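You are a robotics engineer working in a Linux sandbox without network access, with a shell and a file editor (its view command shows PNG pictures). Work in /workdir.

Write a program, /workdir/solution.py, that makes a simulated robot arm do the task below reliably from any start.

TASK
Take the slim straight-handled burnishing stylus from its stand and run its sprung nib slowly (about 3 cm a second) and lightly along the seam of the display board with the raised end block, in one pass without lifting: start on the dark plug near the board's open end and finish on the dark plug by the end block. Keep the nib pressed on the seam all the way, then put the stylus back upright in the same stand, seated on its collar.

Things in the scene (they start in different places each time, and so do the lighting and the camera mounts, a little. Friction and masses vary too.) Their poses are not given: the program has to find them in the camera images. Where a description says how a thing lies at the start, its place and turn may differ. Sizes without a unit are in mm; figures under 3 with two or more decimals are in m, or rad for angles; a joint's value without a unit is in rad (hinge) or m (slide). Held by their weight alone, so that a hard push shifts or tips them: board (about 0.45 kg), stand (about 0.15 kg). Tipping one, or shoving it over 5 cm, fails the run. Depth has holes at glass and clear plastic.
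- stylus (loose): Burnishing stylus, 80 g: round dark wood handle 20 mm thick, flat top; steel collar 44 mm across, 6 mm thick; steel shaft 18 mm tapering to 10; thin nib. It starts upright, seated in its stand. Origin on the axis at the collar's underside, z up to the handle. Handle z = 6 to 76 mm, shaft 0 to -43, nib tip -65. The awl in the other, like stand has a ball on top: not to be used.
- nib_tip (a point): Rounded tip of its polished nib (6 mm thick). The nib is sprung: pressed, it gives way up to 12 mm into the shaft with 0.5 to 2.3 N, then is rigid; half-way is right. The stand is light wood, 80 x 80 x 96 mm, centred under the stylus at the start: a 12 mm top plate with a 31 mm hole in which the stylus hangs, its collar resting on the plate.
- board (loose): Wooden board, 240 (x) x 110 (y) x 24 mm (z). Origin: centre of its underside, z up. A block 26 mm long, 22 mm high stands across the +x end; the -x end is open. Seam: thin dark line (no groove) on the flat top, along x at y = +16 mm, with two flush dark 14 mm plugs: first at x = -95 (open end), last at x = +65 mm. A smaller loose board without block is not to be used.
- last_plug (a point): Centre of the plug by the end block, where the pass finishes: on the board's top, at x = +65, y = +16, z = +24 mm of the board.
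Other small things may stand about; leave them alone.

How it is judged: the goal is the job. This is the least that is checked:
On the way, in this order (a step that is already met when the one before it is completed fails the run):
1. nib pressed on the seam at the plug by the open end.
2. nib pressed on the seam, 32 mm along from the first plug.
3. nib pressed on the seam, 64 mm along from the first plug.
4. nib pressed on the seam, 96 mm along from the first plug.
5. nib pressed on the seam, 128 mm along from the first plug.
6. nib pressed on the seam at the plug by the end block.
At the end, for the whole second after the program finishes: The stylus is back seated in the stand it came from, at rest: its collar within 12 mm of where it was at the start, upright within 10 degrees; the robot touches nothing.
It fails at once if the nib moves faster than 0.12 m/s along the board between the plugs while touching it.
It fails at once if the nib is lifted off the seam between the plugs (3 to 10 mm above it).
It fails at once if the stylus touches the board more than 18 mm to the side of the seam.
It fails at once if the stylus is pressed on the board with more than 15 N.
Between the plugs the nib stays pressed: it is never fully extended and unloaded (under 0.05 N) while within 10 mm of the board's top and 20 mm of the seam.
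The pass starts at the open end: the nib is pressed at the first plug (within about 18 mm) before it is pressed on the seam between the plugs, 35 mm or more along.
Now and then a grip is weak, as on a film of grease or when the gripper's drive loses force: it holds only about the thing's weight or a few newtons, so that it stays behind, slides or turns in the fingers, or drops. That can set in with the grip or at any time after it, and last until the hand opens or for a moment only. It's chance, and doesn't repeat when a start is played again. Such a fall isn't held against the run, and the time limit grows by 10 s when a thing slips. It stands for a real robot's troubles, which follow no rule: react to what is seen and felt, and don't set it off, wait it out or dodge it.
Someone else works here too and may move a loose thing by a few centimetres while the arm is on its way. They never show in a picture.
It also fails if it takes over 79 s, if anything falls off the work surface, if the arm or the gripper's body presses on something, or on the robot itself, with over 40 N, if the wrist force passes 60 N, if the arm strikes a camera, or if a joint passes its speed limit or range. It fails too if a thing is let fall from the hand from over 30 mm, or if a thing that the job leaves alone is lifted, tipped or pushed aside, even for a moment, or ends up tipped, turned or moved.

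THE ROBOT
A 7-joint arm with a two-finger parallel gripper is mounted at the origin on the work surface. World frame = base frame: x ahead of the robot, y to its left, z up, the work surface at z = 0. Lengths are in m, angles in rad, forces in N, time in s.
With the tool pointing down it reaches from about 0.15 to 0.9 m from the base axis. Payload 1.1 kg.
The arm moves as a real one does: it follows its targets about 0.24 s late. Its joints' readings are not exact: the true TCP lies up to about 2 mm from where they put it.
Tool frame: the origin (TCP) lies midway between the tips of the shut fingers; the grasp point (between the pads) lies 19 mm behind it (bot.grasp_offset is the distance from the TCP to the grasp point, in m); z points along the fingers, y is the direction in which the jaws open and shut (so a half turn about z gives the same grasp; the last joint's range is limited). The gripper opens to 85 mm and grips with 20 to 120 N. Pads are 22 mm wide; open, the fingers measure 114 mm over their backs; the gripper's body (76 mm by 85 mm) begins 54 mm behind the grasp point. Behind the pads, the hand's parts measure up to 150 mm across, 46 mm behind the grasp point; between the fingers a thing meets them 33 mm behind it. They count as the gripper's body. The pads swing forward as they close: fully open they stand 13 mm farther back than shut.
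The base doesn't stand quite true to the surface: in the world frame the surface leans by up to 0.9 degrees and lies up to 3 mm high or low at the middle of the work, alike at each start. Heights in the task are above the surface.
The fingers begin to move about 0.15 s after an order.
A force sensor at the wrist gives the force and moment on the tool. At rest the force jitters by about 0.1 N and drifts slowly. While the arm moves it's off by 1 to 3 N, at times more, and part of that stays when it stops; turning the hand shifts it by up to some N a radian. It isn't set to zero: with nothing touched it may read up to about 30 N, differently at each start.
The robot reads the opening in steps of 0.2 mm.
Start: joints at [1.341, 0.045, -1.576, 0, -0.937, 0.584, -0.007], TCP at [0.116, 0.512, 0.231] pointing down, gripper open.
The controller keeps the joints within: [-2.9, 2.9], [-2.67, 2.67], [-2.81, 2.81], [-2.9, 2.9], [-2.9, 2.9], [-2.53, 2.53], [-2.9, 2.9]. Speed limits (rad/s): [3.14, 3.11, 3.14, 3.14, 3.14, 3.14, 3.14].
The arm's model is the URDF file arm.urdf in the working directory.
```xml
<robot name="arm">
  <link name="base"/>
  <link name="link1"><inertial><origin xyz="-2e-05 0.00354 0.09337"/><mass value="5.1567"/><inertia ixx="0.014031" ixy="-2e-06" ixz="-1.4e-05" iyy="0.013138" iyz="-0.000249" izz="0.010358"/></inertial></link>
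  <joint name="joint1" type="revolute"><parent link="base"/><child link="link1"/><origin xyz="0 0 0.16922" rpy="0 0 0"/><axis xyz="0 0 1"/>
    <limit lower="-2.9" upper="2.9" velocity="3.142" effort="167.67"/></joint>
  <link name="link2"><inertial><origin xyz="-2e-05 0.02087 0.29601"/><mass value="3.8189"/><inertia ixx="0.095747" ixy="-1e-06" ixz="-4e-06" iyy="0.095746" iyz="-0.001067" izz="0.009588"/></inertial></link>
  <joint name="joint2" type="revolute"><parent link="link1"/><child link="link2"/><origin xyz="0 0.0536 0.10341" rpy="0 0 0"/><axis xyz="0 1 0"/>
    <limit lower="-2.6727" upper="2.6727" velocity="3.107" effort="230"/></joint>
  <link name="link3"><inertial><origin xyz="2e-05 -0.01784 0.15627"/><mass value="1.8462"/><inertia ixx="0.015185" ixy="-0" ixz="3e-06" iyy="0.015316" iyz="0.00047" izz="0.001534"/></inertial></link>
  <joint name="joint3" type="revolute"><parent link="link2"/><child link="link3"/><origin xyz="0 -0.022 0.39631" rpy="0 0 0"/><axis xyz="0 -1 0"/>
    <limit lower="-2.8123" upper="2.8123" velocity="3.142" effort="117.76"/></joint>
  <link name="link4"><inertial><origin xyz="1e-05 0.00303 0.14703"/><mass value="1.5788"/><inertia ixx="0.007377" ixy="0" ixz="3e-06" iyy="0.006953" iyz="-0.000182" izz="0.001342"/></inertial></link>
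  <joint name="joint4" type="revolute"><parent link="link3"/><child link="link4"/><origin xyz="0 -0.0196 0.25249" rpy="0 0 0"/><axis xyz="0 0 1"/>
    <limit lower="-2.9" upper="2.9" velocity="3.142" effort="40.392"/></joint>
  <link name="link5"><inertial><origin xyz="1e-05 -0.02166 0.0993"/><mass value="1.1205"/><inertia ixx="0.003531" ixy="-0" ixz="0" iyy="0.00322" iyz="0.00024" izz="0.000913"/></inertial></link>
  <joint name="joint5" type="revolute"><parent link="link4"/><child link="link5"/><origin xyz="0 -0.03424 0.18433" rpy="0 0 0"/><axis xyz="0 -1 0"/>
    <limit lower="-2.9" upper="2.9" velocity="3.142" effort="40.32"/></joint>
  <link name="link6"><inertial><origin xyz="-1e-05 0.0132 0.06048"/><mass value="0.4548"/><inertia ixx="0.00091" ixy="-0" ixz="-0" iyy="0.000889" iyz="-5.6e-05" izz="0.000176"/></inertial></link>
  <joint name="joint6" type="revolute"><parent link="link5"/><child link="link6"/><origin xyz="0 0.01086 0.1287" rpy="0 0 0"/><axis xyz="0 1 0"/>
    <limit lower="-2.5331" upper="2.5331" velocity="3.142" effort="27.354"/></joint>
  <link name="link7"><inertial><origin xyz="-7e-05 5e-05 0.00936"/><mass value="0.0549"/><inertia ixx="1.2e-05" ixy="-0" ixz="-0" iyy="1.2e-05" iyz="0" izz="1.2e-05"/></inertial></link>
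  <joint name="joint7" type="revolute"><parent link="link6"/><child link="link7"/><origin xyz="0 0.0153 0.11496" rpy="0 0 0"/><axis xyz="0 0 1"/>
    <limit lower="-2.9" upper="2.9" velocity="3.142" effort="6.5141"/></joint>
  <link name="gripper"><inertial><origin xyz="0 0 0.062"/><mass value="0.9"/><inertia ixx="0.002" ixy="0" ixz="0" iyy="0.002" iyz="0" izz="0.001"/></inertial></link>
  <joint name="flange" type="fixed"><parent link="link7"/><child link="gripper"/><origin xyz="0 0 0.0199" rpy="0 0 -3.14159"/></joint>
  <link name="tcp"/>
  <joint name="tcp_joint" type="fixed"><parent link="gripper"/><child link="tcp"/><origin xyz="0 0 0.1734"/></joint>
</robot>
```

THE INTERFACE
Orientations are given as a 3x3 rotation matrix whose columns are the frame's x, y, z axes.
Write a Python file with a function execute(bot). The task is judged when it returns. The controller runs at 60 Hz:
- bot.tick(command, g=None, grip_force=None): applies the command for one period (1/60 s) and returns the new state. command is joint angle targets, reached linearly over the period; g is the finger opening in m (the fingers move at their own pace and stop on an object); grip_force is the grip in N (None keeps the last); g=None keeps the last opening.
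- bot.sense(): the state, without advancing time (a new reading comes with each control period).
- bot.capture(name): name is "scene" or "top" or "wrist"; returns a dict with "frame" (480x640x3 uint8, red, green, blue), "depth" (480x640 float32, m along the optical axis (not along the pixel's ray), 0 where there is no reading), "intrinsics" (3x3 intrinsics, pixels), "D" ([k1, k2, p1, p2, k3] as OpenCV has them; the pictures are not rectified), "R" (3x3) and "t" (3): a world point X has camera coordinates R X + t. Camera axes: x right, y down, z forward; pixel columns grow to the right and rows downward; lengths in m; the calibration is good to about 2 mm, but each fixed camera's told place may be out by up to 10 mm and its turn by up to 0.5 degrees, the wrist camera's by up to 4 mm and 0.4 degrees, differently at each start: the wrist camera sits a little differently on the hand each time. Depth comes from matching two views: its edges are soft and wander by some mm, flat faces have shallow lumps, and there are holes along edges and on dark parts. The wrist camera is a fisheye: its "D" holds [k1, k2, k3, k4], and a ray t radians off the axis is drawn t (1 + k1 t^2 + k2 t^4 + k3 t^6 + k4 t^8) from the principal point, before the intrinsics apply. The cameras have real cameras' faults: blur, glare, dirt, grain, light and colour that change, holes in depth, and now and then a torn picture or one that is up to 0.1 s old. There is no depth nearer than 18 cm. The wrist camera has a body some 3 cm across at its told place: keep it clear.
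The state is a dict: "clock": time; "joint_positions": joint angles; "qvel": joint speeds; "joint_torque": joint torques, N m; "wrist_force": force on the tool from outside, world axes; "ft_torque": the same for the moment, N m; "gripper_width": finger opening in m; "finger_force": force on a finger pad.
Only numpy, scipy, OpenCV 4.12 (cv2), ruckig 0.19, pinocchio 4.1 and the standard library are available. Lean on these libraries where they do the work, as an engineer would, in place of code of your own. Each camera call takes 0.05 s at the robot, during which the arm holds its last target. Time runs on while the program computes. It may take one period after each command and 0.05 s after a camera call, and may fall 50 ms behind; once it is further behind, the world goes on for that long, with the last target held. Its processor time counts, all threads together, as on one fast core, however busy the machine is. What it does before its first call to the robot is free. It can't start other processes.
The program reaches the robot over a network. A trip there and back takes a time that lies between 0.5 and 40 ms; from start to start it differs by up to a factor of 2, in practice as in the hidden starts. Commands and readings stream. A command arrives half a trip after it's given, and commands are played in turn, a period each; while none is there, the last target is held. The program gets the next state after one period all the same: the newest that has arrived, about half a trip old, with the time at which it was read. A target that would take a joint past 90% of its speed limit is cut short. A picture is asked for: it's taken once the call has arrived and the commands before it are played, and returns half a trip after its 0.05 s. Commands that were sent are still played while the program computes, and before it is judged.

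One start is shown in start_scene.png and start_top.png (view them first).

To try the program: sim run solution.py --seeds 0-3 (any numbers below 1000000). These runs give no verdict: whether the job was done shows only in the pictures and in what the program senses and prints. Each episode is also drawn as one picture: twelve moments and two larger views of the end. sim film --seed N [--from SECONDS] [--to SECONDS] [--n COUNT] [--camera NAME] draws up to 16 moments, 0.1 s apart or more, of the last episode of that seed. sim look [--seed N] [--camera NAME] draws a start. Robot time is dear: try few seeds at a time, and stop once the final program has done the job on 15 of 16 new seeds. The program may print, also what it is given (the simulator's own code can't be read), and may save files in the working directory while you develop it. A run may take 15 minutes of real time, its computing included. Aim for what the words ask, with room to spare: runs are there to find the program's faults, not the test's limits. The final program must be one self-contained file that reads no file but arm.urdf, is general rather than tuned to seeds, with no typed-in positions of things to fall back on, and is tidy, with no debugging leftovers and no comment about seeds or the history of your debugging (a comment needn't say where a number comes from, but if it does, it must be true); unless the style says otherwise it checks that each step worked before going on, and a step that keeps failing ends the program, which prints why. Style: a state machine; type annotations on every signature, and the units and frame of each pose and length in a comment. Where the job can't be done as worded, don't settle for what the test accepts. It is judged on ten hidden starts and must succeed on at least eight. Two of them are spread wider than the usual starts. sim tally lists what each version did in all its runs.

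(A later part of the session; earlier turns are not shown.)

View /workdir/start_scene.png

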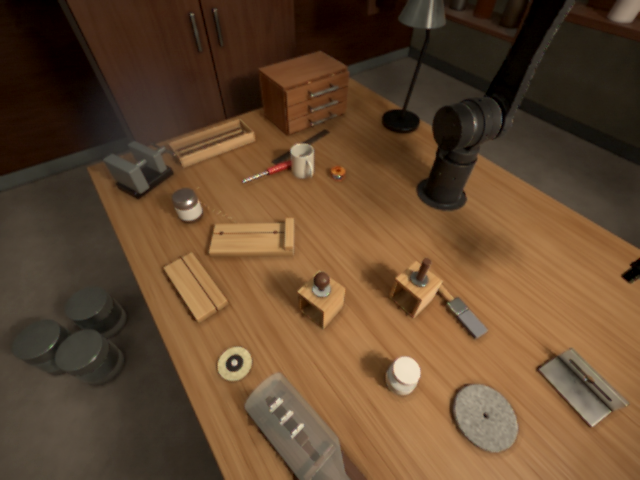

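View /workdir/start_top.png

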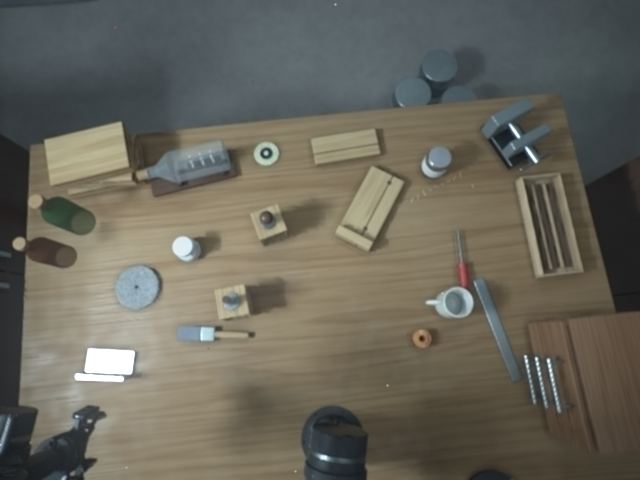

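```bash
cd /workdir; cat > solution.py <<'E'
"""Burnish the seam of the display board with the stylus, then put the stylus back.

Units are m, rad, s and N throughout.  A pose is a pin.SE3 that maps a thing's own
frame into the frame named beside it.
  world    the robot's base: x ahead, y left, z up.  "Height" is above the work surface.
  tool     origin at the TCP, z along the fingers, y across the jaws, camera on the +x side.
  stylus   origin on the axis at the collar's underside, z towards the handle.
  stand    origin at the centre of the top of its plate, z up.
  board    origin at the centre of its underside, x towards the end block, z up.
"""
from __future__ import annotations

from collections import Counter, deque
from enum import Enum, auto
from typing import Any, Callable, NamedTuple

import cv2
import numpy as np
import pinocchio as pin
import ruckig
from scipy import ndimage, optimize

Array = np.ndarray
Layers = list[tuple[Array, float, float]]  # (mask, least height, greatest height), m

PERIOD = 1 / 60  # s
UP = np.array([0.0, 0.0, 1.0])

# Stylus: m, stylus frame.
HANDLE_TOP, HANDLE_RADIUS = 0.076, 0.010
COLLAR_TOP, COLLAR_RADIUS = 0.006, 0.022
NIB = np.array([0.0, 0.0, -0.065])
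OUTLINE = np.array([(0, HANDLE_TOP), (HANDLE_RADIUS, HANDLE_TOP), (HANDLE_RADIUS, COLLAR_TOP),
                    (COLLAR_RADIUS, COLLAR_TOP), (COLLAR_RADIUS, 0), (0.009, 0), (0.005, -0.043),
                    (0.003, -0.043), (0.003, NIB[2])])  # (radius, z)
NIB_PRESS = 0.006      # m, half of the nib's travel
NIB_FORCE = 1.4        # N, at half travel
NIB_STIFFNESS = 150.0  # N/m

# Stand: m, stand frame; its height is above the surface.
STAND_HALF, STAND_HEIGHT = 0.040, 0.096

# Board: m, board frame.
BOARD_HALF_X, BOARD_HALF_Y, BOARD_TOP = 0.120, 0.055, 0.024
BLOCK_X, BLOCK_TOP = 0.094, 0.046
SEAM_Y, PLUG_RADIUS = 0.016, 0.007
FIRST_PLUG = np.array([-0.095, SEAM_Y, BOARD_TOP])
LAST_PLUG = np.array([0.065, SEAM_Y, BOARD_TOP])

# Robot.
JOINT_LIMITS = np.array([2.9, 2.67, 2.81, 2.9, 2.9, 2.53, 2.9]) - 0.05  # rad, with a margin
JOINT_SPEEDS = np.array([1.0, 1.0, 1.0, 1.5, 1.5, 1.5, 2.2])           # rad/s, as used
POSTURE = np.array([0.0, 0.2, -1.4, 0.0, -0.9, 0.6, 0.0])              # rad, elbow up, hand down
HAND_DOWN = np.diag([1.0, -1.0, -1.0])  # tool axes in a frame whose z is up
OPEN, AJAR = 0.085, 0.044               # m, finger openings
GRIP_FORCE = 60.0                       # N
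# Boxes (least corner, greatest corner) round the ajar fingers, their linkage, the body and
# the camera: m, tool frame.
HAND_BOXES = np.array([[(-0.012, -0.038, -0.040), (0.012, 0.038, 0.001)],
                       [(-0.022, -0.075, -0.090), (0.022, 0.075, -0.040)],
                       [(-0.055, -0.060, -0.360), (0.055, 0.060, -0.070)],
                       [(0.040, -0.045, -0.175), (0.112, 0.020, -0.115)]])

# Plan.
TOP_HOLD = pin.SE3(HAND_DOWN, np.array([0.0, 0.0, 0.042]))  # stylus gripped from above: m, tool
LOOK_HEIGHT = 0.230   # m, height of the TCP for a look with the wrist camera
CARRY_HEIGHT = 0.190  # m, height of the nib in transit, which clears the awl
LOOK_ASIDE = 0.070    # m along tool x: a thing there isn't hidden by the held stylus
STROKE_SPEED = 0.03   # m/s
MAX_VISITS = 6        # to any one state


class Failure(Exception):
    """The job can't go on; the message says why."""


# ------------------------------------------------------------------------------- geometry

def shifted(pose: pin.SE3, offset: Array) -> pin.SE3:
    """The pose moved by offset (m, in the frame that the pose is given in)."""
    return pin.SE3(pose.rotation, pose.translation + offset)


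def turn(axis: str, angle: float) -> pin.SE3:
    """A pure rotation by angle (rad) about the axis "x", "y" or "z"."""
    return pin.SE3(pin.utils.rotate(axis, float(angle)), np.zeros(3))


def axial_pose(origin: Array, axis: Array) -> pin.SE3:
    """A pose at origin (m) with its z along axis, in the frame that these are given in."""
    return pin.SE3(pin.Quaternion.FromTwoVectors(UP, axis.astype(float)).matrix(), origin.astype(float))


def local(pose: pin.SE3, points: Array) -> Array:
    """Points (m, in the frame that the pose is given in) in the pose's own frame."""
    return (points - pose.translation) @ pose.rotation


def bearing(vector: Array) -> float:
    """Direction of a world vector seen from above, rad."""
    return float(np.arctan2(vector[1], vector[0]))


def length(vector: Array) -> float:
    """Euclidean length, in the vector's unit."""
    return float(np.linalg.norm(vector))


class Surface(NamedTuple):
    """The work surface: z = slope . (x, y) + level, m, world."""
    slope: Array
    level: float

    def height(self, points: Array) -> Array:
        """Height (m) of points (m, world)."""
        return points[..., 2] - points[..., :2] @ self.slope - self.level

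    def pose(self, place: Array, height: float, yaw: float = 0.0) -> pin.SE3:
        """World pose, square to the surface, at height (m) over place (m, world), turned by yaw (rad)."""
        origin = np.r_[place[:2], place[:2] @ self.slope + self.level + height]
        return axial_pose(origin, np.r_[-self.slope, 1.0]) * turn("z", yaw)


# ----------------------------------------------------------------------------- perception

class View:
    """One picture, with its depth turned into points."""

    rays: dict[str, Array] = {}  # per camera: each pixel's ray at unit depth, camera frame

    def __init__(self, name: str, shot: dict[str, Any], mount_error: pin.SE3) -> None:
        """mount_error: pose of the true camera in the told camera's frame."""
        self.colour, self.depth = shot["frame"], shot["depth"]
        self.intrinsics, self.distortion = np.array(shot["intrinsics"]), np.array(shot["D"])
        self.pose = pin.SE3(np.array(shot["R"]), np.array(shot["t"])).inverse() * mount_error  # world
        if name not in self.rays:
            pixels = np.indices(self.depth.shape, float)[::-1].reshape(2, -1, 1).transpose(1, 2, 0).copy()
            undistort = cv2.fisheye.undistortPoints if name == "wrist" else cv2.undistortPoints
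            slopes = undistort(pixels, self.intrinsics, self.distortion).reshape(*self.depth.shape, 2)
            self.rays[name] = np.dstack([slopes, np.ones(self.depth.shape)])
            self.rays[name][np.abs(slopes).max(axis=2) > 2.0] = 0.0  # the fisheye's rim
        rays = self.rays[name]
        self.points = (rays * self.depth[..., None]) @ self.pose.rotation.T + self.pose.translation  # m, world
        self.valid = (self.depth > 0) & (rays[..., 2] > 0)
        # Soft depth edges leave points in mid-air; solid points are those off such edges.
        spread = cv2.dilate(self.depth, None) - cv2.erode(np.where(self.valid, self.depth, np.float32(9)), None)
        self.solid = self.valid & (spread < 0.04 * self.depth)

    def cloud(self, place: Array, reach: float) -> Array:
        """Solid points (m, world) within reach (m) of place (m, world) in x and y."""
        return self.points[self.solid & (np.abs(self.points[..., 0] - place[0]) < reach)
                           & (np.abs(self.points[..., 1] - place[1]) < reach)]

    def pixels(self, points: Array) -> Array:
        """Where the wrist camera draws points (m, world): (column, row)."""
        seen = local(self.pose, points.reshape(-1, 3))
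        drawn = cv2.fisheye.distortPoints((seen[:, :2] / seen[:, 2:])[:, None], self.intrinsics, self.distortion)
        return drawn.reshape(*points.shape[:-1], 2).astype(np.float32)


class Sighting(NamedTuple):
    """A thing found in a picture."""
    pose: pin.SE3  # world
    surface: Surface
    view: View


def fit_surface(cloud: Array) -> Surface:
    """The work surface in a cloud (m, world), by least squares on a narrowing band."""
    points = cloud[np.abs(cloud[:, 2]) < 0.04][::12]
    if len(points) < 100:
        raise Failure("the work surface is not in view")
    design = np.c_[points[:, :2], np.ones(len(points))]
    plane = np.array([0.0, 0.0, np.percentile(points[:, 2], 35)])
    for band in (0.015, 0.010, 0.006, 0.004, 0.003):  # m
        near = np.abs(design @ plane - points[:, 2]) < band
        plane = np.linalg.lstsq(design[near], points[near, 2], rcond=None)[0]
    return Surface(plane[:2], float(plane[2]))


def board_layers(x: Array, y: Array) -> Layers:
    """Heights expected on and round the board at (x, y): m, board frame."""
    beyond = np.maximum(np.abs(x) - BOARD_HALF_X, np.abs(y) - BOARD_HALF_Y)
    return [((beyond < 0) & (x < BLOCK_X), BOARD_TOP - 0.008, BOARD_TOP + 0.009),
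            ((beyond < 0) & (x >= BLOCK_X), BOARD_TOP + 0.009, BLOCK_TOP + 0.010),
            ((beyond >= 0) & (beyond < 0.018), -0.020, BOARD_TOP - 0.008)]


def stand_layers(x: Array, y: Array) -> Layers:
    """Heights expected on and round a stand, full or empty, at (x, y): m, stand frame."""
    beyond = np.maximum(np.abs(x), np.abs(y)) - STAND_HALF
    return [((beyond < 0) & (np.hypot(x, y) > COLLAR_RADIUS), STAND_HEIGHT - 0.008, STAND_HEIGHT + 0.008),
            ((beyond > 0.002) & (beyond < 0.018), -0.020, STAND_HEIGHT - 0.016)]


def match_shape(cloud: Array, surface: Surface, layers: Callable[[Array, Array], Layers], radius: float,
                yaws: Array, least_score: float) -> list[pin.SE3]:
    """World poses, at height 0 and best first, at which a shape matches a cloud's height map.

    radius (m) bounds the shape; yaws (rad, world) are the turns tried; a perfect score is 1.
    """
    cell = 0.004  # m
    heights = surface.height(cloud).astype(np.float32)
    x, y = np.meshgrid(*2 * [np.arange(-round(radius / cell), round(radius / cell) + 1) * cell])
    corner = cloud[:, :2].min(axis=0)  # m, world
    columns, rows = np.round((cloud[:, :2] - corner) / cell).astype(int).T
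    relief = np.full((rows.max() + 1, columns.max() + 1), -1.0, np.float32)
    np.maximum.at(relief, (rows, columns), heights)
    votes = [(np.where((relief > low) & (relief < high), 1, -1) * (relief > -1)).astype(np.float32)
             for _, low, high in layers(x, y)]
    scores = np.zeros((len(yaws), *relief.shape), np.float32)
    for score, cos, sin in zip(scores, np.cos(yaws), np.sin(yaws)):
        for vote, (mask, _, _) in zip(votes, layers(cos * x + sin * y, cos * y - sin * x)):
            kernel = (mask / (mask.sum() * len(votes))).astype(np.float32)
            score += cv2.filter2D(vote, -1, kernel, borderType=cv2.BORDER_CONSTANT)
    best, poses = scores.max(axis=0), []
    while best.max() > least_score:
        column, row = cv2.minMaxLoc(best)[3]
        poses.append(surface.pose(corner + cell * np.array([column, row]), 0.0, yaws[scores[:, row, column].argmax()]))
        cv2.circle(best, (column, row), round(0.9 * radius / cell), -1.0, cv2.FILLED)
    return poses


def match_boards(cloud: Array, surface: Surface, yaws: Array) -> list[pin.SE3]:
    """Rough world poses of what looks like the board with the end block, best first."""
    return match_shape(cloud, surface, board_layers, 0.16, yaws, 0.5)


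def match_stands(cloud: Array, surface: Surface) -> list[pin.SE3]:
    """Rough world poses of what looks like a stand, best first."""
    feet = match_shape(cloud, surface, stand_layers, 0.084, np.radians(np.arange(0, 90, 7.5)), 0.4)
    return [shifted(foot, STAND_HEIGHT * UP) for foot in feet]


def find_stand(view: View, place: Array) -> Sighting | None:
    """The stand near place (m, world), from the outline of its plate."""
    surface = fit_surface(view.cloud(place, 0.25))
    cloud = view.cloud(place, 0.14)
    for rough in match_stands(cloud, surface):
        if length((rough.translation - place)[:2]) > 0.075:
            continue
        plate = cloud[(np.abs(local(rough, cloud)) < (STAND_HALF + 0.012, STAND_HALF + 0.012, 0.002)).all(axis=1)]
        if len(plate) < 500:
            continue
        centre, sides, degrees = cv2.minAreaRect((plate[:, :2] * 1000).astype(np.float32))  # mm, world
        if np.abs(np.array(sides) / 1000 - 2 * STAND_HALF).max() < 0.008:
            height = float(np.median(surface.height(plate)))
            return Sighting(surface.pose(np.array(centre) / 1000, height, np.radians(degrees)), surface, view)
    return None


def find_handle_top(stand: Sighting) -> Array | None:
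    """Centre (m, world) of the slim flat top of the stylus, if that is seated upright in the stand."""
    cloud = stand.view.cloud(stand.pose.translation, 0.03)
    top = cloud[np.abs(local(stand.pose, cloud)[:, 2] - HANDLE_TOP) < 0.0025]
    if len(top) < 30:
        return None
    centre, radius = cv2.minEnclosingCircle((top[:, :2] * 1000).astype(np.float32))  # mm, world
    if abs(radius / 1000 - HANDLE_RADIUS) > 0.004:
        return None
    return np.r_[np.array(centre) / 1000, np.median(top[:, 2])]


def find_board(view: View, guess: pin.SE3) -> Sighting | None:
    """The board near guess (world): roughly from its relief, then exactly from its seam and plugs."""
    cloud = view.cloud(guess.translation, 0.22)
    surface = fit_surface(cloud)
    yaws = bearing(guess.rotation[:, 0]) + np.radians(np.arange(-32, 33, 4))
    matches = match_boards(cloud[surface.height(cloud) < BLOCK_TOP + 0.01], surface, yaws)
    if not matches:
        return None
    middle = (FIRST_PLUG + LAST_PLUG) / 2               # m, board
    strip = matches[0] * pin.SE3(np.eye(3), middle)     # world; x along the seam, origin between the plugs

    # Redraw the strip round the seam as seen from straight above, as darkness relative to the wood.
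    cell, slack = 0.0005, 22  # m a pixel; pixels searched each way
    x, y = np.meshgrid(np.arange(-206, 207) * cell, np.arange(-56, 57) * cell)  # m, strip frame
    pixels = view.pixels(np.dstack([x, y, 0 * x]) @ strip.rotation.T + strip.translation)
    green = cv2.GaussianBlur(cv2.remap(view.colour[..., 1], pixels, None, cv2.INTER_LINEAR), (0, 0), 1.0)
    wide = np.ones((37, 37), np.uint8)  # wider than a plug
    darkness = 1 - (green + 1.0) / (cv2.morphologyEx(green, cv2.MORPH_CLOSE, wide) + 1.0)
    rise = surface.height(cv2.remap(view.points, pixels, None, cv2.INTER_NEAREST)) - BOARD_TOP  # m
    on_top = np.abs(rise) < 0.004
    visible = cv2.erode(cv2.morphologyEx(on_top.astype(np.uint8), cv2.MORPH_CLOSE, wide), np.ones((7, 7)))
    darkness = (darkness * visible).astype(np.float32)

    x, y = x[slack:-slack, slack:-slack], y[slack:-slack, slack:-slack]
    fits = []
    for yaw in np.radians(np.arange(-6, 6.1, 0.4)):
        along, across = np.cos(yaw) * x + np.sin(yaw) * y, np.cos(yaw) * y - np.sin(yaw) * x
        off_plug = np.hypot(np.abs(along) - (LAST_PLUG - middle)[0], across) - PLUG_RADIUS  # m
        off_mark = np.minimum(off_plug, np.abs(across) - 0.0015)                            # m
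        pattern = (np.clip(-off_mark / 0.001, -0.5, 1) * (off_mark < 0.003)).astype(np.float32)
        _, score, _, spot = cv2.minMaxLoc(cv2.matchTemplate(darkness, pattern, cv2.TM_CCORR))
        fits.append((score / np.maximum(pattern, 0).sum(), yaw, spot))
    contrast, yaw, spot = max(fits)
    if contrast < 0.08:
        return None
    offset = np.r_[(np.array(spot) - slack) * cell, np.median(rise[on_top])]  # m, strip frame
    return Sighting(strip * shifted(turn("z", yaw), offset) * pin.SE3(np.eye(3), -middle), surface, view)


def stylus_distance(pose: pin.SE3, points: Array) -> Array:
    """Distance (m) of points from the skin of a stylus at pose, both given in one frame."""
    own = local(pose, points)
    offsets = np.c_[np.hypot(own[:, 0], own[:, 1]), own[:, 2]][:, None] - OUTLINE[:-1]
    edges = np.diff(OUTLINE, axis=0)
    shares = np.clip((offsets * edges).sum(axis=2) / (edges ** 2).sum(axis=1), 0, 1)
    return np.linalg.norm(offsets - shares[..., None] * edges, axis=2).min(axis=1)


def fit_hold(points: Array, hold: pin.SE3) -> pin.SE3 | None:
    """Pose (tool) of the held stylus from points (m, tool), given the pose (tool) it had before.

    Between flat pads it can only shift in tool x and z and turn about tool y.
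    """
    points = points[(np.abs(points[:, 1]) < COLLAR_RADIUS + 0.004) & (np.linalg.norm(points, axis=1) < 0.095)]
    if len(points) < 150:
        return None
    points = points[::len(points) // 150]
    pivot = hold.act(hold.actInv(-0.017 * UP)[2] * UP)  # m, tool: the axis between the pads

    def slipped(slip: Array) -> pin.SE3:
        """The hold after a slip (x, y, z in m, turn in rad; tool)."""
        return shifted(turn("y", slip[3]) * shifted(hold, -pivot), pivot + slip[:3])

    def residuals(slip: Array) -> Array:
        """Misfit of the points (m), and a pull against sideways shifts."""
        return np.r_[stylus_distance(slipped(slip), points), np.repeat(0.5 * slip[0], 10), 0.3 * slip[1]]

    fits = [optimize.least_squares(residuals, [0, 0, slide, 0], loss="soft_l1", f_scale=0.0007,
                                   x_scale=[0.01, 0.01, 0.01, 0.2], max_nfev=20) for slide in (0.003, 0.04)]
    slip = min(fits, key=lambda fit: fit.cost).x
    if np.mean(stylus_distance(slipped(slip), points) < 0.002) < 0.7:
        return None
    return slipped(slip * (1, 0, 1, 1))


def loose_points(cloud: Array, surface: Surface, board: pin.SE3, stand: pin.SE3) -> Array:
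    """The points (m, world) that belong to neither the surface, the board nor the stand (poses: world)."""
    x, y, z = local(board, cloud).T
    of_board = ((np.abs(x) < BOARD_HALF_X + 0.005) & (np.abs(y) < BOARD_HALF_Y + 0.005)
                & (z < np.where(x > BLOCK_X - 0.005, BLOCK_TOP, BOARD_TOP) + 0.005))
    x, y, z = local(stand, cloud).T
    of_stand = (np.maximum(np.abs(x), np.abs(y)) < STAND_HALF + 0.005) & (z < 0.005)
    heights = surface.height(cloud)
    return cloud[(heights > 0.006) & (heights < CARRY_HEIGHT) & ~of_board & ~of_stand]


def clusters(cloud: Array, gap: float, least: int) -> list[Array]:
    """The groups of at least so many points that lie about gap (m) apart or more, largest first."""
    if len(cloud) == 0:
        return []
    cells = ((cloud - cloud.min(axis=0)) / gap).astype(int)
    grid = np.zeros(cells.max(axis=0) + 1, bool)
    grid[tuple(cells.T)] = True
    labels = ndimage.label(grid, np.ones((3, 3, 3)))[0][tuple(cells.T)]
    sizes = np.bincount(labels)
    return [cloud[labels == label] for label in np.argsort(-sizes) if sizes[label] >= least]


def fit_fallen(points: Array) -> pin.SE3 | None:
    """World pose of a stylus lying among points (m, world), if there is one."""
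    points = points[::max(1, len(points) // 200)]
    centre = points.mean(axis=0)
    axes = np.linalg.svd(points - centre, full_matrices=False)[2]

    def residuals(line: Array) -> Array:
        """Misfit (m) of a stylus with origin line[:3] (m, world) and axis line[3:]."""
        return np.r_[stylus_distance(axial_pose(line[:3], line[3:]), points), 0.01 * (length(line[3:]) - 1)]

    fits = [optimize.least_squares(residuals, np.r_[centre - 0.018 * axis, axis], loss="soft_l1", f_scale=0.001,
                                   x_scale=3 * [0.01] + 3 * [0.2], max_nfev=30)
            for axis in (axes[0], -axes[0]) for centre in [centre - 0.008 * UP]]
    line = min(fits, key=lambda fit: fit.cost).x
    pose = axial_pose(line[:3], line[3:])
    on_skin = local(pose, points[stylus_distance(pose, points) < 0.002])  # m, stylus
    on_collar = np.hypot(on_skin[:, 0], on_skin[:, 1]) > HANDLE_RADIUS + 0.005
    on_handle = on_skin[:, 2] > HANDLE_TOP / 2
    return pose if len(on_skin) > 0.7 * len(points) and on_collar.sum() > 5 and on_handle.sum() > 15 else None


def hand_is_clear(pose: pin.SE3, cloud: Array) -> bool:
    """Whether the hand at a tool pose (world) keeps out of a cloud (m, world)."""
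    points = local(pose, cloud)
    return sum(((points > low) & (points < high)).all(axis=1).sum() for low, high in HAND_BOXES) < 3


# --------------------------------------------------------------------------------- motion

class Arm:
    """Kinematics, smooth moves, the gripper and the force sensor."""

    def __init__(self, bot: Any) -> None:
        self.model = pin.buildModelFromUrdf("arm.urdf")
        self.data = self.model.createData()
        self.tcp = self.model.getFrameId("tcp")
        self.bot = bot
        self.state = bot.sense()
        self.command = np.array(self.state["joint_positions"])  # rad
        self.forces: deque[float] = deque(maxlen=30)            # N along world z, newest last

    def forward(self, joints: Array) -> pin.SE3:
        """Tool pose (world) at joint angles (rad)."""
        pin.framesForwardKinematics(self.model, self.data, joints)
        return self.data.oMf[self.tcp].copy()

    def target(self) -> pin.SE3:
        """The commanded tool pose (world)."""
        return self.forward(self.command)

    def actual(self) -> pin.SE3:
        """The tool pose (world) by the joints' readings."""
        return self.forward(np.array(self.state["joint_positions"]))

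    def inverse(self, pose: pin.SE3, start: Array, relax: int = 0) -> Array | None:
        """Joint angles (rad) near start for a tool pose (world); the first relax steps lean to POSTURE."""
        joints = start.copy()
        for count in range(relax + 40):
            error = pin.log6(self.forward(joints).actInv(pose)).vector
            if count >= relax and np.abs(error).max() < 1e-6:
                return joints if (np.abs(joints) < JOINT_LIMITS).all() else None
            jacobian = pin.computeFrameJacobian(self.model, self.data, joints, self.tcp)
            solver = jacobian.T @ np.linalg.inv(jacobian @ jacobian.T + 1e-5 * np.eye(6))
            step = solver @ error
            if count < relax:
                step += (np.eye(7) - solver @ jacobian) @ (0.3 * (POSTURE - joints) * (0, 1, 1, 1, 1, 1, 0))
            joints += step * 0.3 / max(np.abs(step).max(), 0.3)
        return None

    def posture(self, pose: pin.SE3) -> Array | None:
        """Elbow-up joint angles (rad) for a tool pose (world), with room left to move."""
        start = POSTURE.copy()
        start[0] = bearing(pose.translation)
        start[6] = (start[0] - bearing(pose.rotation[:, 1]) + np.pi / 2) % (2 * np.pi) - np.pi
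        joints = self.inverse(pose, start, relax=25)
        return joints if joints is not None and (np.abs(joints) < JOINT_LIMITS - 0.1).all() else None

    def easiest(self, poses: list[pin.SE3]) -> pin.SE3 | None:
        """Of some tool poses (world), the one in reach that strains and moves the joints least."""
        costs = {index: length((joints - POSTURE)[1:6]) + 0.2 * abs(joints[6]) + 0.3 * length(joints - self.command)
                 for index, joints in enumerate(map(self.posture, poses)) if joints is not None}
        return poses[min(costs, key=costs.get)] if costs else None

    def tick(self, joints: Array, opening: float | None = None) -> None:
        """One control period with these joint targets (rad) and finger opening (m)."""
        self.command = joints
        self.state = self.bot.tick(joints, g=opening, grip_force=GRIP_FORCE)
        self.forces.append(float(self.state["wrist_force"][2]))

    def settle(self, duration: float = 0.55) -> None:
        """Hold the target for duration (s), by default until the arm has caught up."""
        for _ in range(round(duration / PERIOD)):
            self.tick(self.command)

    def set_fingers(self, opening: float) -> None:
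        """Move the fingers to opening (m) and wait for them to stop."""
        self.tick(self.command, opening)
        self.settle(0.25)
        for _ in range(15):
            width = self.state["gripper_width"]
            self.settle(0.1)
            if abs(self.state["gripper_width"] - width) < 0.0005:
                return

    def is_holding(self) -> bool:
        """Whether the shut fingers are kept apart by something as thick as the handle."""
        return 1.2 * HANDLE_RADIUS < self.state["gripper_width"] < 3.5 * HANDLE_RADIUS

    def force(self, samples: int = 15) -> float:
        """Upward force on the tool (N, world, not zeroed), averaged over the last samples."""
        return float(np.mean(list(self.forces)[-samples:]))

    def move(self, goal: pin.SE3, speed: float = 0.25, stop: Callable[[], bool] | None = None,
             joints: Array | None = None) -> bool:
        """Take the TCP straight to goal (world) at speed (m/s); False if stop() ended the move early.

        joints (rad) is the posture to arrive in, by default the one nearest to the present one.
        """
        start, origin = self.command, self.target().translation
        end = self.inverse(goal, start) if joints is None else joints
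        if end is None:
            raise Failure(f"the arm can't reach {goal.translation.round(3)}")
        distance, sweep = length(goal.translation - origin) + 1e-4, np.abs(end - start) + 1e-4  # m, rad
        limits = ruckig.InputParameter(1)  # of the share of the way done
        limits.current_position, limits.target_position = [0.0], [1.0]
        limits.max_velocity = [min(speed / distance, (JOINT_SPEEDS / sweep).min())]
        limits.max_acceleration = [min(min(5 * speed, 1.0) / distance, (2.5 * JOINT_SPEEDS / sweep).min())]
        limits.max_jerk = [10 * limits.max_acceleration[0]]
        profile = ruckig.Trajectory(1)
        ruckig.Ruckig(1).calculate(limits, profile)
        for time in np.arange(PERIOD, profile.duration + PERIOD, PERIOD):
            share = profile.at_time(min(time, profile.duration))[0][0]
            blend = start + share * (end - start)
            on_line = pin.SE3(self.forward(blend).rotation, origin + share * (goal.translation - origin))
            command = self.inverse(on_line, blend)
            if command is None:
                raise Failure(f"the arm can't pass through {on_line.translation.round(3)}")
            self.tick(command)
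            if stop is not None and stop():
                self.tick(np.array(self.state["joint_positions"]))
                return False
        return True

    def travel(self, goal: pin.SE3, level: float) -> None:
        """Go up, across and down to goal (world), crossing with the TCP at z >= level (m, world)."""
        here = self.target()
        if here.translation[2] < level - 0.008:
            self.move(shifted(here, (level - here.translation[2]) * UP))
        drop = level - goal.translation[2]  # m
        above = shifted(goal, drop * UP) if drop > 0.008 else goal
        posture = self.posture(goal)
        if posture is None:
            raise Failure(f"the arm can't reach {goal.translation.round(3)}")
        self.move(above, 0.5, joints=self.inverse(above, posture))
        if above is not goal:
            self.move(goal)
        self.settle()


# -------------------------------------------------------------------------- state machine

class State(Enum):
    SURVEY = auto()     # find the board and the stands with the top camera
    CALIBRATE = auto()  # tell the stylus from the awl; measure the wrist camera's mount
    INSPECT = auto()    # with an empty hand: is the stylus seated in its stand?
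    TAKE = auto()       # grip it and lift it
    CARRY = auto()      # take it to the board and find the seam
    TOUCH = auto()      # press the nib on the first plug
    STROKE = auto()     # run it along the seam to the last plug
    RETURN = auto()     # take it to the stand and find the hole
    SEAT = auto()       # lower it onto its collar and let go
    SEARCH = auto()     # find a stylus that has fallen
    RETRIEVE = auto()   # pick it up from where it lies
    DONE = auto()


class Job:
    """Each state has a method that acts, checks the outcome and returns the next state."""

    def __init__(self, bot: Any) -> None:
        self.bot = bot
        self.arm = Arm(bot)
        self.home = self.arm.target()            # tool pose out of the top camera's way, world
        self.mount_error = pin.SE3.Identity()    # true wrist camera, in the told camera's frame
        self.surface = Surface(np.zeros(2), 0.0)
        self.overview: View | None = None        # from the top camera, before anything was touched
        self.candidates: deque[pin.SE3] = deque()  # stands that may hold the stylus, world
        self.stand = pin.SE3.Identity()          # the stylus's stand, world
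        self.board = pin.SE3.Identity()          # world
        self.stylus = pin.SE3.Identity()         # while it isn't held, world
        self.hold = TOP_HOLD                     # the stylus while it is held, tool
        self.obstacles = np.zeros((0, 3))        # points round the fallen stylus: m, world
        self.neighbours = np.zeros((0, 3))       # points round the stand: m, world
        self.free_force = 0.0                    # N, world z: the reading with the nib in the air
        self.burnished = False

    def run(self) -> None:
        """Step through the states until the job is done."""
        steps = {State.SURVEY: self.survey, State.CALIBRATE: self.calibrate, State.INSPECT: self.inspect,
                 State.TAKE: self.take, State.CARRY: self.carry, State.TOUCH: self.touch,
                 State.STROKE: self.stroke, State.RETURN: self.bring_back, State.SEAT: self.seat,
                 State.SEARCH: self.search, State.RETRIEVE: self.retrieve}
        state, visits = State.SURVEY, Counter()
        while state is not State.DONE:
            visits[state] += 1
            if visits[state] > MAX_VISITS:
                raise Failure(f"{state.name} was tried {MAX_VISITS} times, for the reasons above")
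            self.report(state.name)
            state = steps[state]()
        self.report("DONE: the seam is burnished and the stylus is seated in its stand")

    def report(self, message: str) -> None:
        """Print a line of progress."""
        print(f"{self.arm.state['clock']:5.1f} s  {message}")

    def setback(self, reason: str, state: State) -> State:
        """Say what went wrong and go on with the given state."""
        self.report(f"  {reason}")
        return state

    # Looking.

    def wrist_view(self) -> View:
        """A picture from the wrist camera, corrected for its mount."""
        return View("wrist", self.bot.capture("wrist"), self.mount_error)

    def sight(self, find: Callable[[View], Sighting | None]) -> Sighting | None:
        """What find() sees, once two pictures agree on it: any one picture may be torn or old."""
        places: list[Array] = []  # m, world
        for _ in range(5):
            sighting = find(self.wrist_view())
            if sighting is not None:
                if any(length(place - sighting.pose.translation) < 0.002 for place in places):
                    self.surface = sighting.surface
                    return sighting
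                places.append(sighting.pose.translation.copy())
        return None

    def sight_stand(self) -> Sighting | None:
        """Look for the stand near where it was, and note where it is."""
        sighting = self.sight(lambda view: find_stand(view, self.stand.translation))
        if sighting is not None:
            self.stand = sighting.pose
        return sighting

    def sight_board(self) -> Sighting | None:
        """Look for the board near where it was, and note where it is."""
        sighting = self.sight(lambda view: find_board(view, self.board))
        if sighting is not None:
            self.board = sighting.pose
        return sighting

    def hover(self, place: Array, side: float) -> None:
        """Bring the empty hand over place (m, world), its camera turned by side (rad) from outward."""
        pose = self.surface.pose(place, LOOK_HEIGHT, bearing(place) + side) * turn("x", np.pi)
        self.arm.travel(pose, pose.translation[2])

    def carry_to(self, goal: pin.SE3) -> None:
        """Take the hand to goal (world) with the held stylus high enough on the way."""
        floor = self.surface.pose(goal.translation, CARRY_HEIGHT).translation[2]  # m, world z
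        self.arm.travel(goal, floor + length(self.hold.act(NIB)))

    def has_slipped(self, view: View) -> bool:
        """Whether this view and one more show the stylus shifted in the fingers; notes the new hold."""
        for look in (lambda: view, self.wrist_view):
            tool = self.arm.actual()
            cloud = loose_points(look().cloud(tool.translation, 0.1), self.surface, self.board, self.stand)
            hold = fit_hold(local(tool, cloud), self.hold)
            if hold is None:
                return False
            shift = self.hold.actInv(hold.act(NIB)) - NIB  # m, stylus frame
            if abs(shift[2]) < 0.003 and length(shift[:2]) < 0.005:
                return False
        self.hold = hold
        self.report(f"  the stylus has slipped: its nib moved {1000 * length(shift):.0f} mm in the hand")
        return True

    def nib_offset(self, plug: Array) -> Array:
        """The way (m, world) from the nib's unpressed tip, as commanded, to a plug (m, board)."""
        return self.board.act(plug) - (self.arm.target() * self.hold).act(NIB)

    def move_by(self, offset: Array, speed: float = 0.25, stop: Callable[[], bool] | None = None) -> bool:
        """Shift the hand by offset (m, world) at speed (m/s); False if stop() ended the move early."""
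        return self.arm.move(shifted(self.arm.target(), offset), speed, stop)

    # States.

    def survey(self) -> State:
        """Find the board and the stands, roughly."""
        view = self.overview = View("top", self.bot.capture("top"), pin.SE3.Identity())
        cloud, self.surface = bench(view)
        boards = match_boards(cloud, self.surface, np.radians(np.arange(0, 360, 6)))
        stands = match_stands(cloud, self.surface)
        bulks = [int((np.abs(local(stand, cloud) - 0.065 * UP) < 0.03).all(axis=1).sum()) for stand in stands]
        # The slim handle shows fewer points than the awl's ball, so its stand is tried first.
        self.candidates = deque(stands[index] for index in np.argsort(bulks) if bulks[index] > 5)
        if not boards or not self.candidates:
            return self.setback("the board or the stands are not to be seen", State.SURVEY)
        self.board = boards[0]
        return State.CALIBRATE

    def calibrate(self) -> State:
        """See the handle from two sides: the mount's error turns with the hand, so the mean is true."""
        self.stand = self.candidates[0]
        tops = []  # the handle's top as each side sees it, world
        for side in (np.pi / 2, -np.pi / 2):
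            self.hover(self.stand.translation, side)
            sighting = self.sight_stand()
            top = None if sighting is None else find_handle_top(sighting)
            if top is None:
                self.candidates.rotate(-1)
                return self.setback("no stand with a flat-topped handle here", State.CALIBRATE)
            tops.append(axial_pose(top, self.stand.rotation[:, 2]))
        if length(tops[0].translation - tops[1].translation) > 0.013:
            self.candidates[0] = self.stand
            return self.setback("the stand moved between the two looks", State.CALIBRATE)
        correction = pin.SE3.Interpolate(tops[0], tops[1], 0.5) * tops[1].inverse()  # world
        self.mount_error = sighting.view.pose.actInv(correction * sighting.view.pose)
        self.stand = correction * self.stand
        return State.INSPECT

    def inspect(self) -> State:
        """See whether the stylus is seated upright in its stand."""
        self.arm.tick(self.arm.command, OPEN)
        self.hover(self.stand.translation, -np.pi / 2)
        sighting = self.sight_stand()
        if sighting is None:
            return self.setback("the stand is not to be seen", State.INSPECT)
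        cloud = sighting.view.cloud(self.stand.translation, 0.4)[::5]
        self.neighbours = cloud[(self.surface.height(cloud) > 0.04)
                                & (np.linalg.norm(local(self.stand, cloud)[:, :2], axis=1) > 0.06)]
        top = find_handle_top(sighting)
        if top is None:
            top = find_handle_top(sighting._replace(view=self.wrist_view()))
        if top is None:
            return self.setback("the stylus is not in its stand", State.SEARCH)
        self.stylus = pin.SE3(self.stand.rotation, self.stand.act(self.stand.actInv(top) * (1, 1, 0)))
        return State.DONE if self.burnished else State.TAKE

    def take(self) -> State:
        """Grip the handle from above, lift it a little and see that it came along."""
        self.hold = TOP_HOLD
        yaw = bearing(self.arm.target().rotation[:, 0]) - bearing(self.stylus.rotation[:, 0])  # rad
        grip = self.stylus * turn("z", yaw) * self.hold.inverse()  # tool pose, world
        seen_at = self.stand.translation.copy()                    # m, world
        for clearance in (0.05, 0.0):                              # m above the grip
            self.arm.move(shifted(grip, clearance * UP), 0.15)
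            self.arm.settle(0.45)
            if self.sight_stand() is None or length(self.stand.translation - seen_at) > 0.005:
                return self.setback("the stand is no longer where it was seen", State.INSPECT)
        self.arm.set_fingers(0.0)
        if self.arm.is_holding():
            self.move_by(0.02 * UP, 0.1)
            self.arm.settle()
            if self.arm.is_holding() and not self.has_slipped(self.wrist_view()):
                return State.CARRY
            self.move_by(min(0.0, 0.002 - self.stand.actInv(self.arm.target() * self.hold).translation[2]) * UP, 0.05)
        self.arm.set_fingers(OPEN)
        return self.setback("the grip didn't hold", State.INSPECT)

    def carry(self) -> State:
        """Bring the stylus over the board, jaws in line with the seam so that they bear the nib's drag."""
        over = self.board * pin.SE3(np.eye(3), np.array([-0.03, SEAM_Y, LOOK_HEIGHT + 0.01]))  # world
        look = self.arm.easiest([over * turn("z", side) * pin.SE3(HAND_DOWN, np.array([-0.01, 0.0, 0.0]))
                                 for side in (np.pi / 2, -np.pi / 2)])
        if look is None:
            raise Failure("the board is out of reach")
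        self.carry_to(look)
        sighting = self.sight_board()
        if not self.arm.is_holding():
            return self.setback("the stylus has dropped", State.INSPECT)
        if sighting is None:
            return self.setback("the seam is not to be seen", State.RETURN)
        if self.has_slipped(sighting.view):
            return self.setback("it needs a fresh grip", State.RETURN)
        return State.TOUCH

    def touch(self) -> State:
        """Come down on the first plug, watching the board, and press the nib half-way in."""
        offset = self.nib_offset(FIRST_PLUG)
        if offset[2] > -0.04:
            self.move_by((offset[2] + 0.04) * UP)
        self.move_by(offset * (1, 1, 0))
        for gap, speed in ((0.014, 0.2), (0.003, 0.04), (-NIB_PRESS, 0.01)):  # m above the plug, m/s
            self.free_force = self.arm.force()
            self.move_by(self.nib_offset(FIRST_PLUG) + gap * UP, speed)
            self.arm.settle()
            sighting = self.sight_board()
            if not self.arm.is_holding():
                return self.setback("the stylus has dropped", State.INSPECT)
            if sighting is None:
                return self.setback("the seam is not to be seen", State.CARRY)
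            if self.has_slipped(sighting.view):
                return self.setback("it needs a fresh grip", State.RETURN)
            if length(self.nib_offset(FIRST_PLUG)[:2]) > 0.004:
                return self.setback("the board has moved", State.TOUCH)
        pressure = self.arm.force() - self.free_force  # N
        self.report(f"  the nib presses with {pressure:.2f} N")
        if abs(pressure - NIB_FORCE) > 0.8:
            return self.setback("that is not the force of a nib half-way in", State.RETURN)
        # Sight and touch are about equally sure of the depth, so they meet in the middle.
        self.move_by(0.5 * (pressure - NIB_FORCE) / NIB_STIFFNESS * UP, 0.01)
        return State.STROKE

    def stroke(self) -> State:
        """Run the pressed nib to the last plug, parallel to the board's top, and see that it got there."""
        def upset() -> bool:
            """Whether the stylus is gone or presses too hard."""
            return not self.arm.is_holding() or self.arm.force(6) - self.free_force > 6.0

        for _ in range(3):
            normal, offset = self.board.rotation[:, 2], self.nib_offset(LAST_PLUG)  # world
            if not self.move_by(offset - (offset @ normal) * normal, STROKE_SPEED, upset):
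                return self.setback("the stylus dropped or jammed during the pass", State.RETURN)
            self.arm.settle()
            sighting = self.sight_board()
            self.has_slipped(self.wrist_view() if sighting is None else sighting.view)
            miss, pressure = length(self.nib_offset(LAST_PLUG)[:2]), self.arm.force() - self.free_force  # m, N
            self.report(f"  the nib is {1000 * miss:.1f} mm from the last plug's centre, with {pressure:.2f} N")
            if miss < PLUG_RADIUS - 0.002:
                self.burnished = pressure > 0.3
                break
        self.move_by(0.02 * UP, 0.06)
        return State.RETURN if self.burnished else self.setback("the pass didn't end on the plug", State.RETURN)

    def bring_back(self) -> State:
        """Carry the stylus to beside its stand, and see where the stand and the nib now are."""
        if self.arm.is_holding():
            place = self.stand.translation  # m, world
            over = self.surface.pose(place, CARRY_HEIGHT + length(self.hold.act(NIB)), bearing(place) - np.pi / 2)
            self.carry_to(over * pin.SE3(HAND_DOWN, np.array([-LOOK_ASIDE, 0.0, 0.0])))
        if not self.arm.is_holding():
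            return self.setback("the stylus has dropped", State.INSPECT)
        sighting = self.sight_stand()
        if sighting is None:
            return self.setback("the stand is not to be seen", State.RETURN)
        self.has_slipped(sighting.view)
        return State.SEAT

    def upright(self) -> pin.SE3:
        """Tool pose (world), least turned from the present one, with the held stylus seated in the stand."""
        held = (self.arm.target() * self.hold).rotation  # world
        righting = pin.Quaternion.FromTwoVectors(held[:, 2], self.stand.rotation[:, 2]).matrix()
        return pin.SE3(righting @ held, self.stand.translation) * self.hold.inverse()

    def seat(self) -> State:
        """Lower the shaft through the hole until the plate takes the weight, and let go."""
        entry = (0.012 - NIB[2]) * self.stand.rotation[:, 2]  # m, world: from seated to nib above the hole
        self.arm.move(shifted(self.upright(), (CARRY_HEIGHT - STAND_HEIGHT - NIB[2]) * UP))
        for _ in range(3):
            self.arm.move(shifted(self.upright(), entry))
            self.arm.settle()
            if not self.arm.is_holding():
                return self.setback("the stylus has dropped", State.INSPECT)
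            if not self.has_slipped(self.wrist_view()):
                break
        free = self.arm.force()  # N
        if not self.arm.move(shifted(self.upright(), 0.003 * UP), 0.035, lambda: self.arm.force(6) - free > 2.0):
            if self.stand.actInv(self.arm.actual() * self.hold).translation[2] > 0.025:
                self.move_by(0.04 * UP)
                return self.setback("the nib missed the hole", State.RETURN)
        else:
            self.arm.settle()
            free = min(free + 0.3, self.arm.force())
            self.move_by(-0.02 * UP, 0.005, lambda: self.arm.force(3) - free > 0.5)
        self.arm.set_fingers(AJAR)
        self.move_by(-0.05 * self.arm.target().rotation[:, 2])
        return State.INSPECT

    def search(self) -> State:
        """Find what is new on the bench with the top camera, then look at it closely."""
        self.arm.travel(self.home, LOOK_HEIGHT)
        view = View("top", self.bot.capture("top"), pin.SE3.Identity())
        cloud, surface = bench(view)
        yaws = bearing(self.board.rotation[:, 0]) + np.radians(np.arange(-20, 21, 2))
        board = (match_boards(cloud, surface, yaws) or [self.board])[0]  # as this camera sees it, world
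        stand = min(match_stands(cloud, surface) or [self.stand],
                    key=lambda pose: length(pose.translation - self.stand.translation))
        new = view.valid & self.overview.valid & (np.abs(self.overview.depth - view.depth) > 0.007)
        new = view.points[ndimage.binary_opening(new, np.ones((2, 2)))]  # m, world
        new = new[(np.abs(np.linalg.norm(new[:, :2], axis=1) - 0.53) < 0.37) & (surface.height(new) < 0.15)]
        for heap in clusters(loose_points(new, surface, board, stand), 0.01, 25)[:3]:
            place = np.median(heap, axis=0)  # m, world
            for side in (-np.pi / 2, np.pi / 2):
                self.hover(place, side)
                self.sight_board()
                sighting = self.sight(lambda view: find_fallen(view, place, self.board, self.stand))
                if sighting is not None:
                    self.stylus = sighting.pose
                    cloud = sighting.view.cloud(place, 0.3)[::2]
                    cloud = cloud[self.surface.height(cloud) > 0.004]
                    self.obstacles = cloud[stylus_distance(self.stylus, cloud) > 0.005]
                    return State.RETRIEVE
        return self.setback("the fallen stylus is not to be seen", State.INSPECT)

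    def retrieve(self) -> State:
        """Grip the lying handle, leaning towards its end, and carry the stylus upright over the stand."""
        axis = self.stylus.rotation[:, 2]  # world
        grip = next((pose for pose in lying_grips(self.stylus) if self.surface.height(pose.translation) > 0.004
                     + 0.011 * abs(pose.rotation[2, 0]) and hand_is_clear(pose, self.obstacles)
                     and self.arm.posture(pose) is not None), None)
        if grip is None:
            raise Failure("the fallen stylus lies where the hand can't get at it")
        self.arm.tick(self.arm.command, AJAR)
        self.arm.travel(shifted(grip, -0.06 * grip.rotation[:, 2]), LOOK_HEIGHT)
        free = self.arm.force()  # N
        if self.arm.move(grip, 0.05, lambda: self.arm.force(3) - free > 6.0):
            self.arm.settle(0.3)
            self.arm.set_fingers(0.0)
        self.hold = grip.actInv(self.stylus)
        self.move_by(0.06 * UP, 0.12)
        if not self.arm.is_holding():
            return self.setback("the grip on the lying stylus failed", State.SEARCH)
        seats = [self.stand * turn("z", yaw) * self.hold.inverse() for yaw in np.radians(np.arange(0, 360, 15))]
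        above = self.arm.easiest([shifted(seat, (CARRY_HEIGHT - STAND_HEIGHT - NIB[2]) * UP) for seat in seats
                                  if hand_is_clear(shifted(seat, -0.02 * UP), self.neighbours)])
        if above is None:
            raise Failure("there is no room for the hand beside the stand")
        self.carry_to(above)
        return State.SEAT


def execute(bot: Any) -> None:
    """Do the job, or print why it can't be done."""
    cv2.setNumThreads(1)
    job = Job(bot)
    try:
        job.run()
    except Failure as failure:
        job.report(f"GAVE UP: {failure}")
E
python3 - <<'E'
s=open('/workdir/solution.py').read()
s=s.replace('''def board_layers(''','''def bench(view: View) -> tuple[Array, Surface]:
    """The points (m, world) on and just above the work surface ahead of the robot, and that surface."""
    x, y, z = np.moveaxis(view.points, 2, 0)
    cloud = view.points[view.valid & (x > 0) & (np.hypot(x, y) < 0.95) & (z > -0.04) & (z < 0.21)]
    return cloud, fit_surface(cloud)


def board_layers(''',1)
s=s.replace('''def hand_is_clear(''','''def find_fallen(view: View, place: Array, board: pin.SE3, stand: pin.SE3) -> Sighting | None:
    """The stylus lying near place (m, world), given the board's and the stand's world poses."""
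    surface = fit_surface(view.cloud(place, 0.25))
    heaps = clusters(loose_points(view.cloud(place, 0.13), surface, board, stand), 0.006, 150)
    for heap in sorted(heaps, key=lambda points: length(points.mean(axis=0) - place))[:2]:
        pose = fit_fallen(heap)
        if pose is not None:
            return Sighting(pose, surface, view)
    return None


def lying_grips(stylus: pin.SE3) -> Iterator[pin.SE3]:
    """Tool poses (world) that grip the handle of a lying stylus (world), the most wanted first.

    The hand leans towards the handle's end, so that it still points down when the stylus is upright.
    """
    level = turn("z", bearing(stylus.rotation[:, 2])) * turn("x", np.pi)  # world; tool x to the handle's end
    for flip, leans in ((0.0, (35, 20)), (np.pi, (45, 35))):              # rad, degrees
        for roll, lean, along, depth in product((0, 20, -20), leans, (0.045, 0.058, 0.034), (0.014, 0.009, 0.004)):
            hand = level * turn("x", np.radians(roll)) * turn("y", -np.radians(lean)) * turn("z", flip)
            # along: m, stylus z; depth: m that the TCP reaches past the axis.
            yield shifted(hand, stylus.act(along * UP) + depth * hand.rotation[:, 2])


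def hand_is_clear(''',1)
s=s.replace("from typing import Any, Callable, NamedTuple","from itertools import product\nfrom typing import Any, Callable, Iterator, NamedTuple")
s=s.replace("        axis = self.stylus.rotation[:, 2]  # world\n","")
s=s.replace('''    heights = surface.height(cloud)
    return cloud[(heights > 0.006) & (heights < CARRY_HEIGHT) & ~of_board & ~of_stand]''','''    return cloud[(surface.height(cloud) > 0.006) & ~of_board & ~of_stand]''')
s=s.replace("& (z < 0.005)\n","& (z < 0.003)\n")
s=s.replace('''np.r_[centre - 0.018 * axis, axis], loss="soft_l1", f_scale=0.001,
                                   x_scale=3 * [0.01] + 3 * [0.2], max_nfev=30)
            for axis in (axes[0], -axes[0]) for centre in [centre - 0.008 * UP]]''','''np.r_[centre - 0.018 * axis - 0.008 * UP, axis], loss="soft_l1",
                                   f_scale=0.001, x_scale=3 * [0.01] + 3 * [0.2], max_nfev=30)
            for axis in (axes[0], -axes[0])]''')
open('/workdir/solution.py','w').write(s)
E
cat > dev/t1.py <<'E'
import sys,pickle,glob,time;sys.path.insert(0,'.')
from solution import *
cv2.setNumThreads(1)
np.set_printoptions(precision=1,suppress=True,linewidth=170)
class B:
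    def sense(s): return {'joint_positions':POSTURE}
a=Arm(B());I=pin.SE3.Identity()
for f in sorted(glob.glob('data/p[12]*')):
    log,caps,marks=pickle.load(open(f,'rb'));t=time.time()
    v=View('top',caps[0][2],I);cl,su=bench(v);bs=match_boards(cl,su,np.radians(np.arange(0,360,6)));st=match_stands(cl,su)
    bulks=[int((np.abs(local(s,cl)-.065*UP)<.03).all(1).sum()) for s in st];print(f,len(bs),bulks,time.time()-t)
    s=st[np.argmin(np.where(np.array(bulks)>5,bulks,999))];W=[c for c in caps if c[0]=='wrist'];tops=[]
    for k in ((1,3) if 'p1' in f else (0,1)):
        v=View('wrist',W[k][2],I);g=find_stand(v,s.translation);tops.append(axial_pose(find_handle_top(g),g.pose.rotation[:,2]))
    C=pin.SE3.Interpolate(*tops,.5)*tops[1].inverse();E=v.pose.actInv(C*v.pose);print(' mount',E.translation*1e3,np.degrees(pin.log3(E.rotation))*10)
    for k in ((1,2,3) if 'p1' in f else (0,1,2,3,12,14)):
        t=time.time();g=find_stand(View('wrist',W[k][2],E),s.translation)
        if g is None: print(' stand',k,None);continue
        h=find_handle_top(g);print(' stand',k,g.pose.translation*1e3,None if h is None else h*1e3,'%.2f'%(time.time()-t));S=g
    for k in ((4,5,6) if 'p1' in f else (6,7,8,9,10)):
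        t=time.time();g=find_board(View('wrist',W[k][2],E),bs[0])
        print(' board',k,g and (g.pose.act(FIRST_PLUG)*1e3,g.pose.act(LAST_PLUG)*1e3),'%.2f'%(time.time()-t));G=g or G
    if 'p2' in f:
        for k in range(3,14):
            T=a.fk=a.forward(log[W[k][1]-1][1]['joint_positions']);v=View('wrist',W[k][2],E);t=time.time();h=fit_hold(local(T,loose_points(v.cloud(T.translation,.1),S.surface,G.pose,S.pose)),TOP_HOLD)
            print(' hold',k,h and (h.translation*1e3,h.act(NIB)*1e3),'%.2f'%(time.time()-t))
E
OMP_NUM_THREADS=1 python3 dev/t1.py
```

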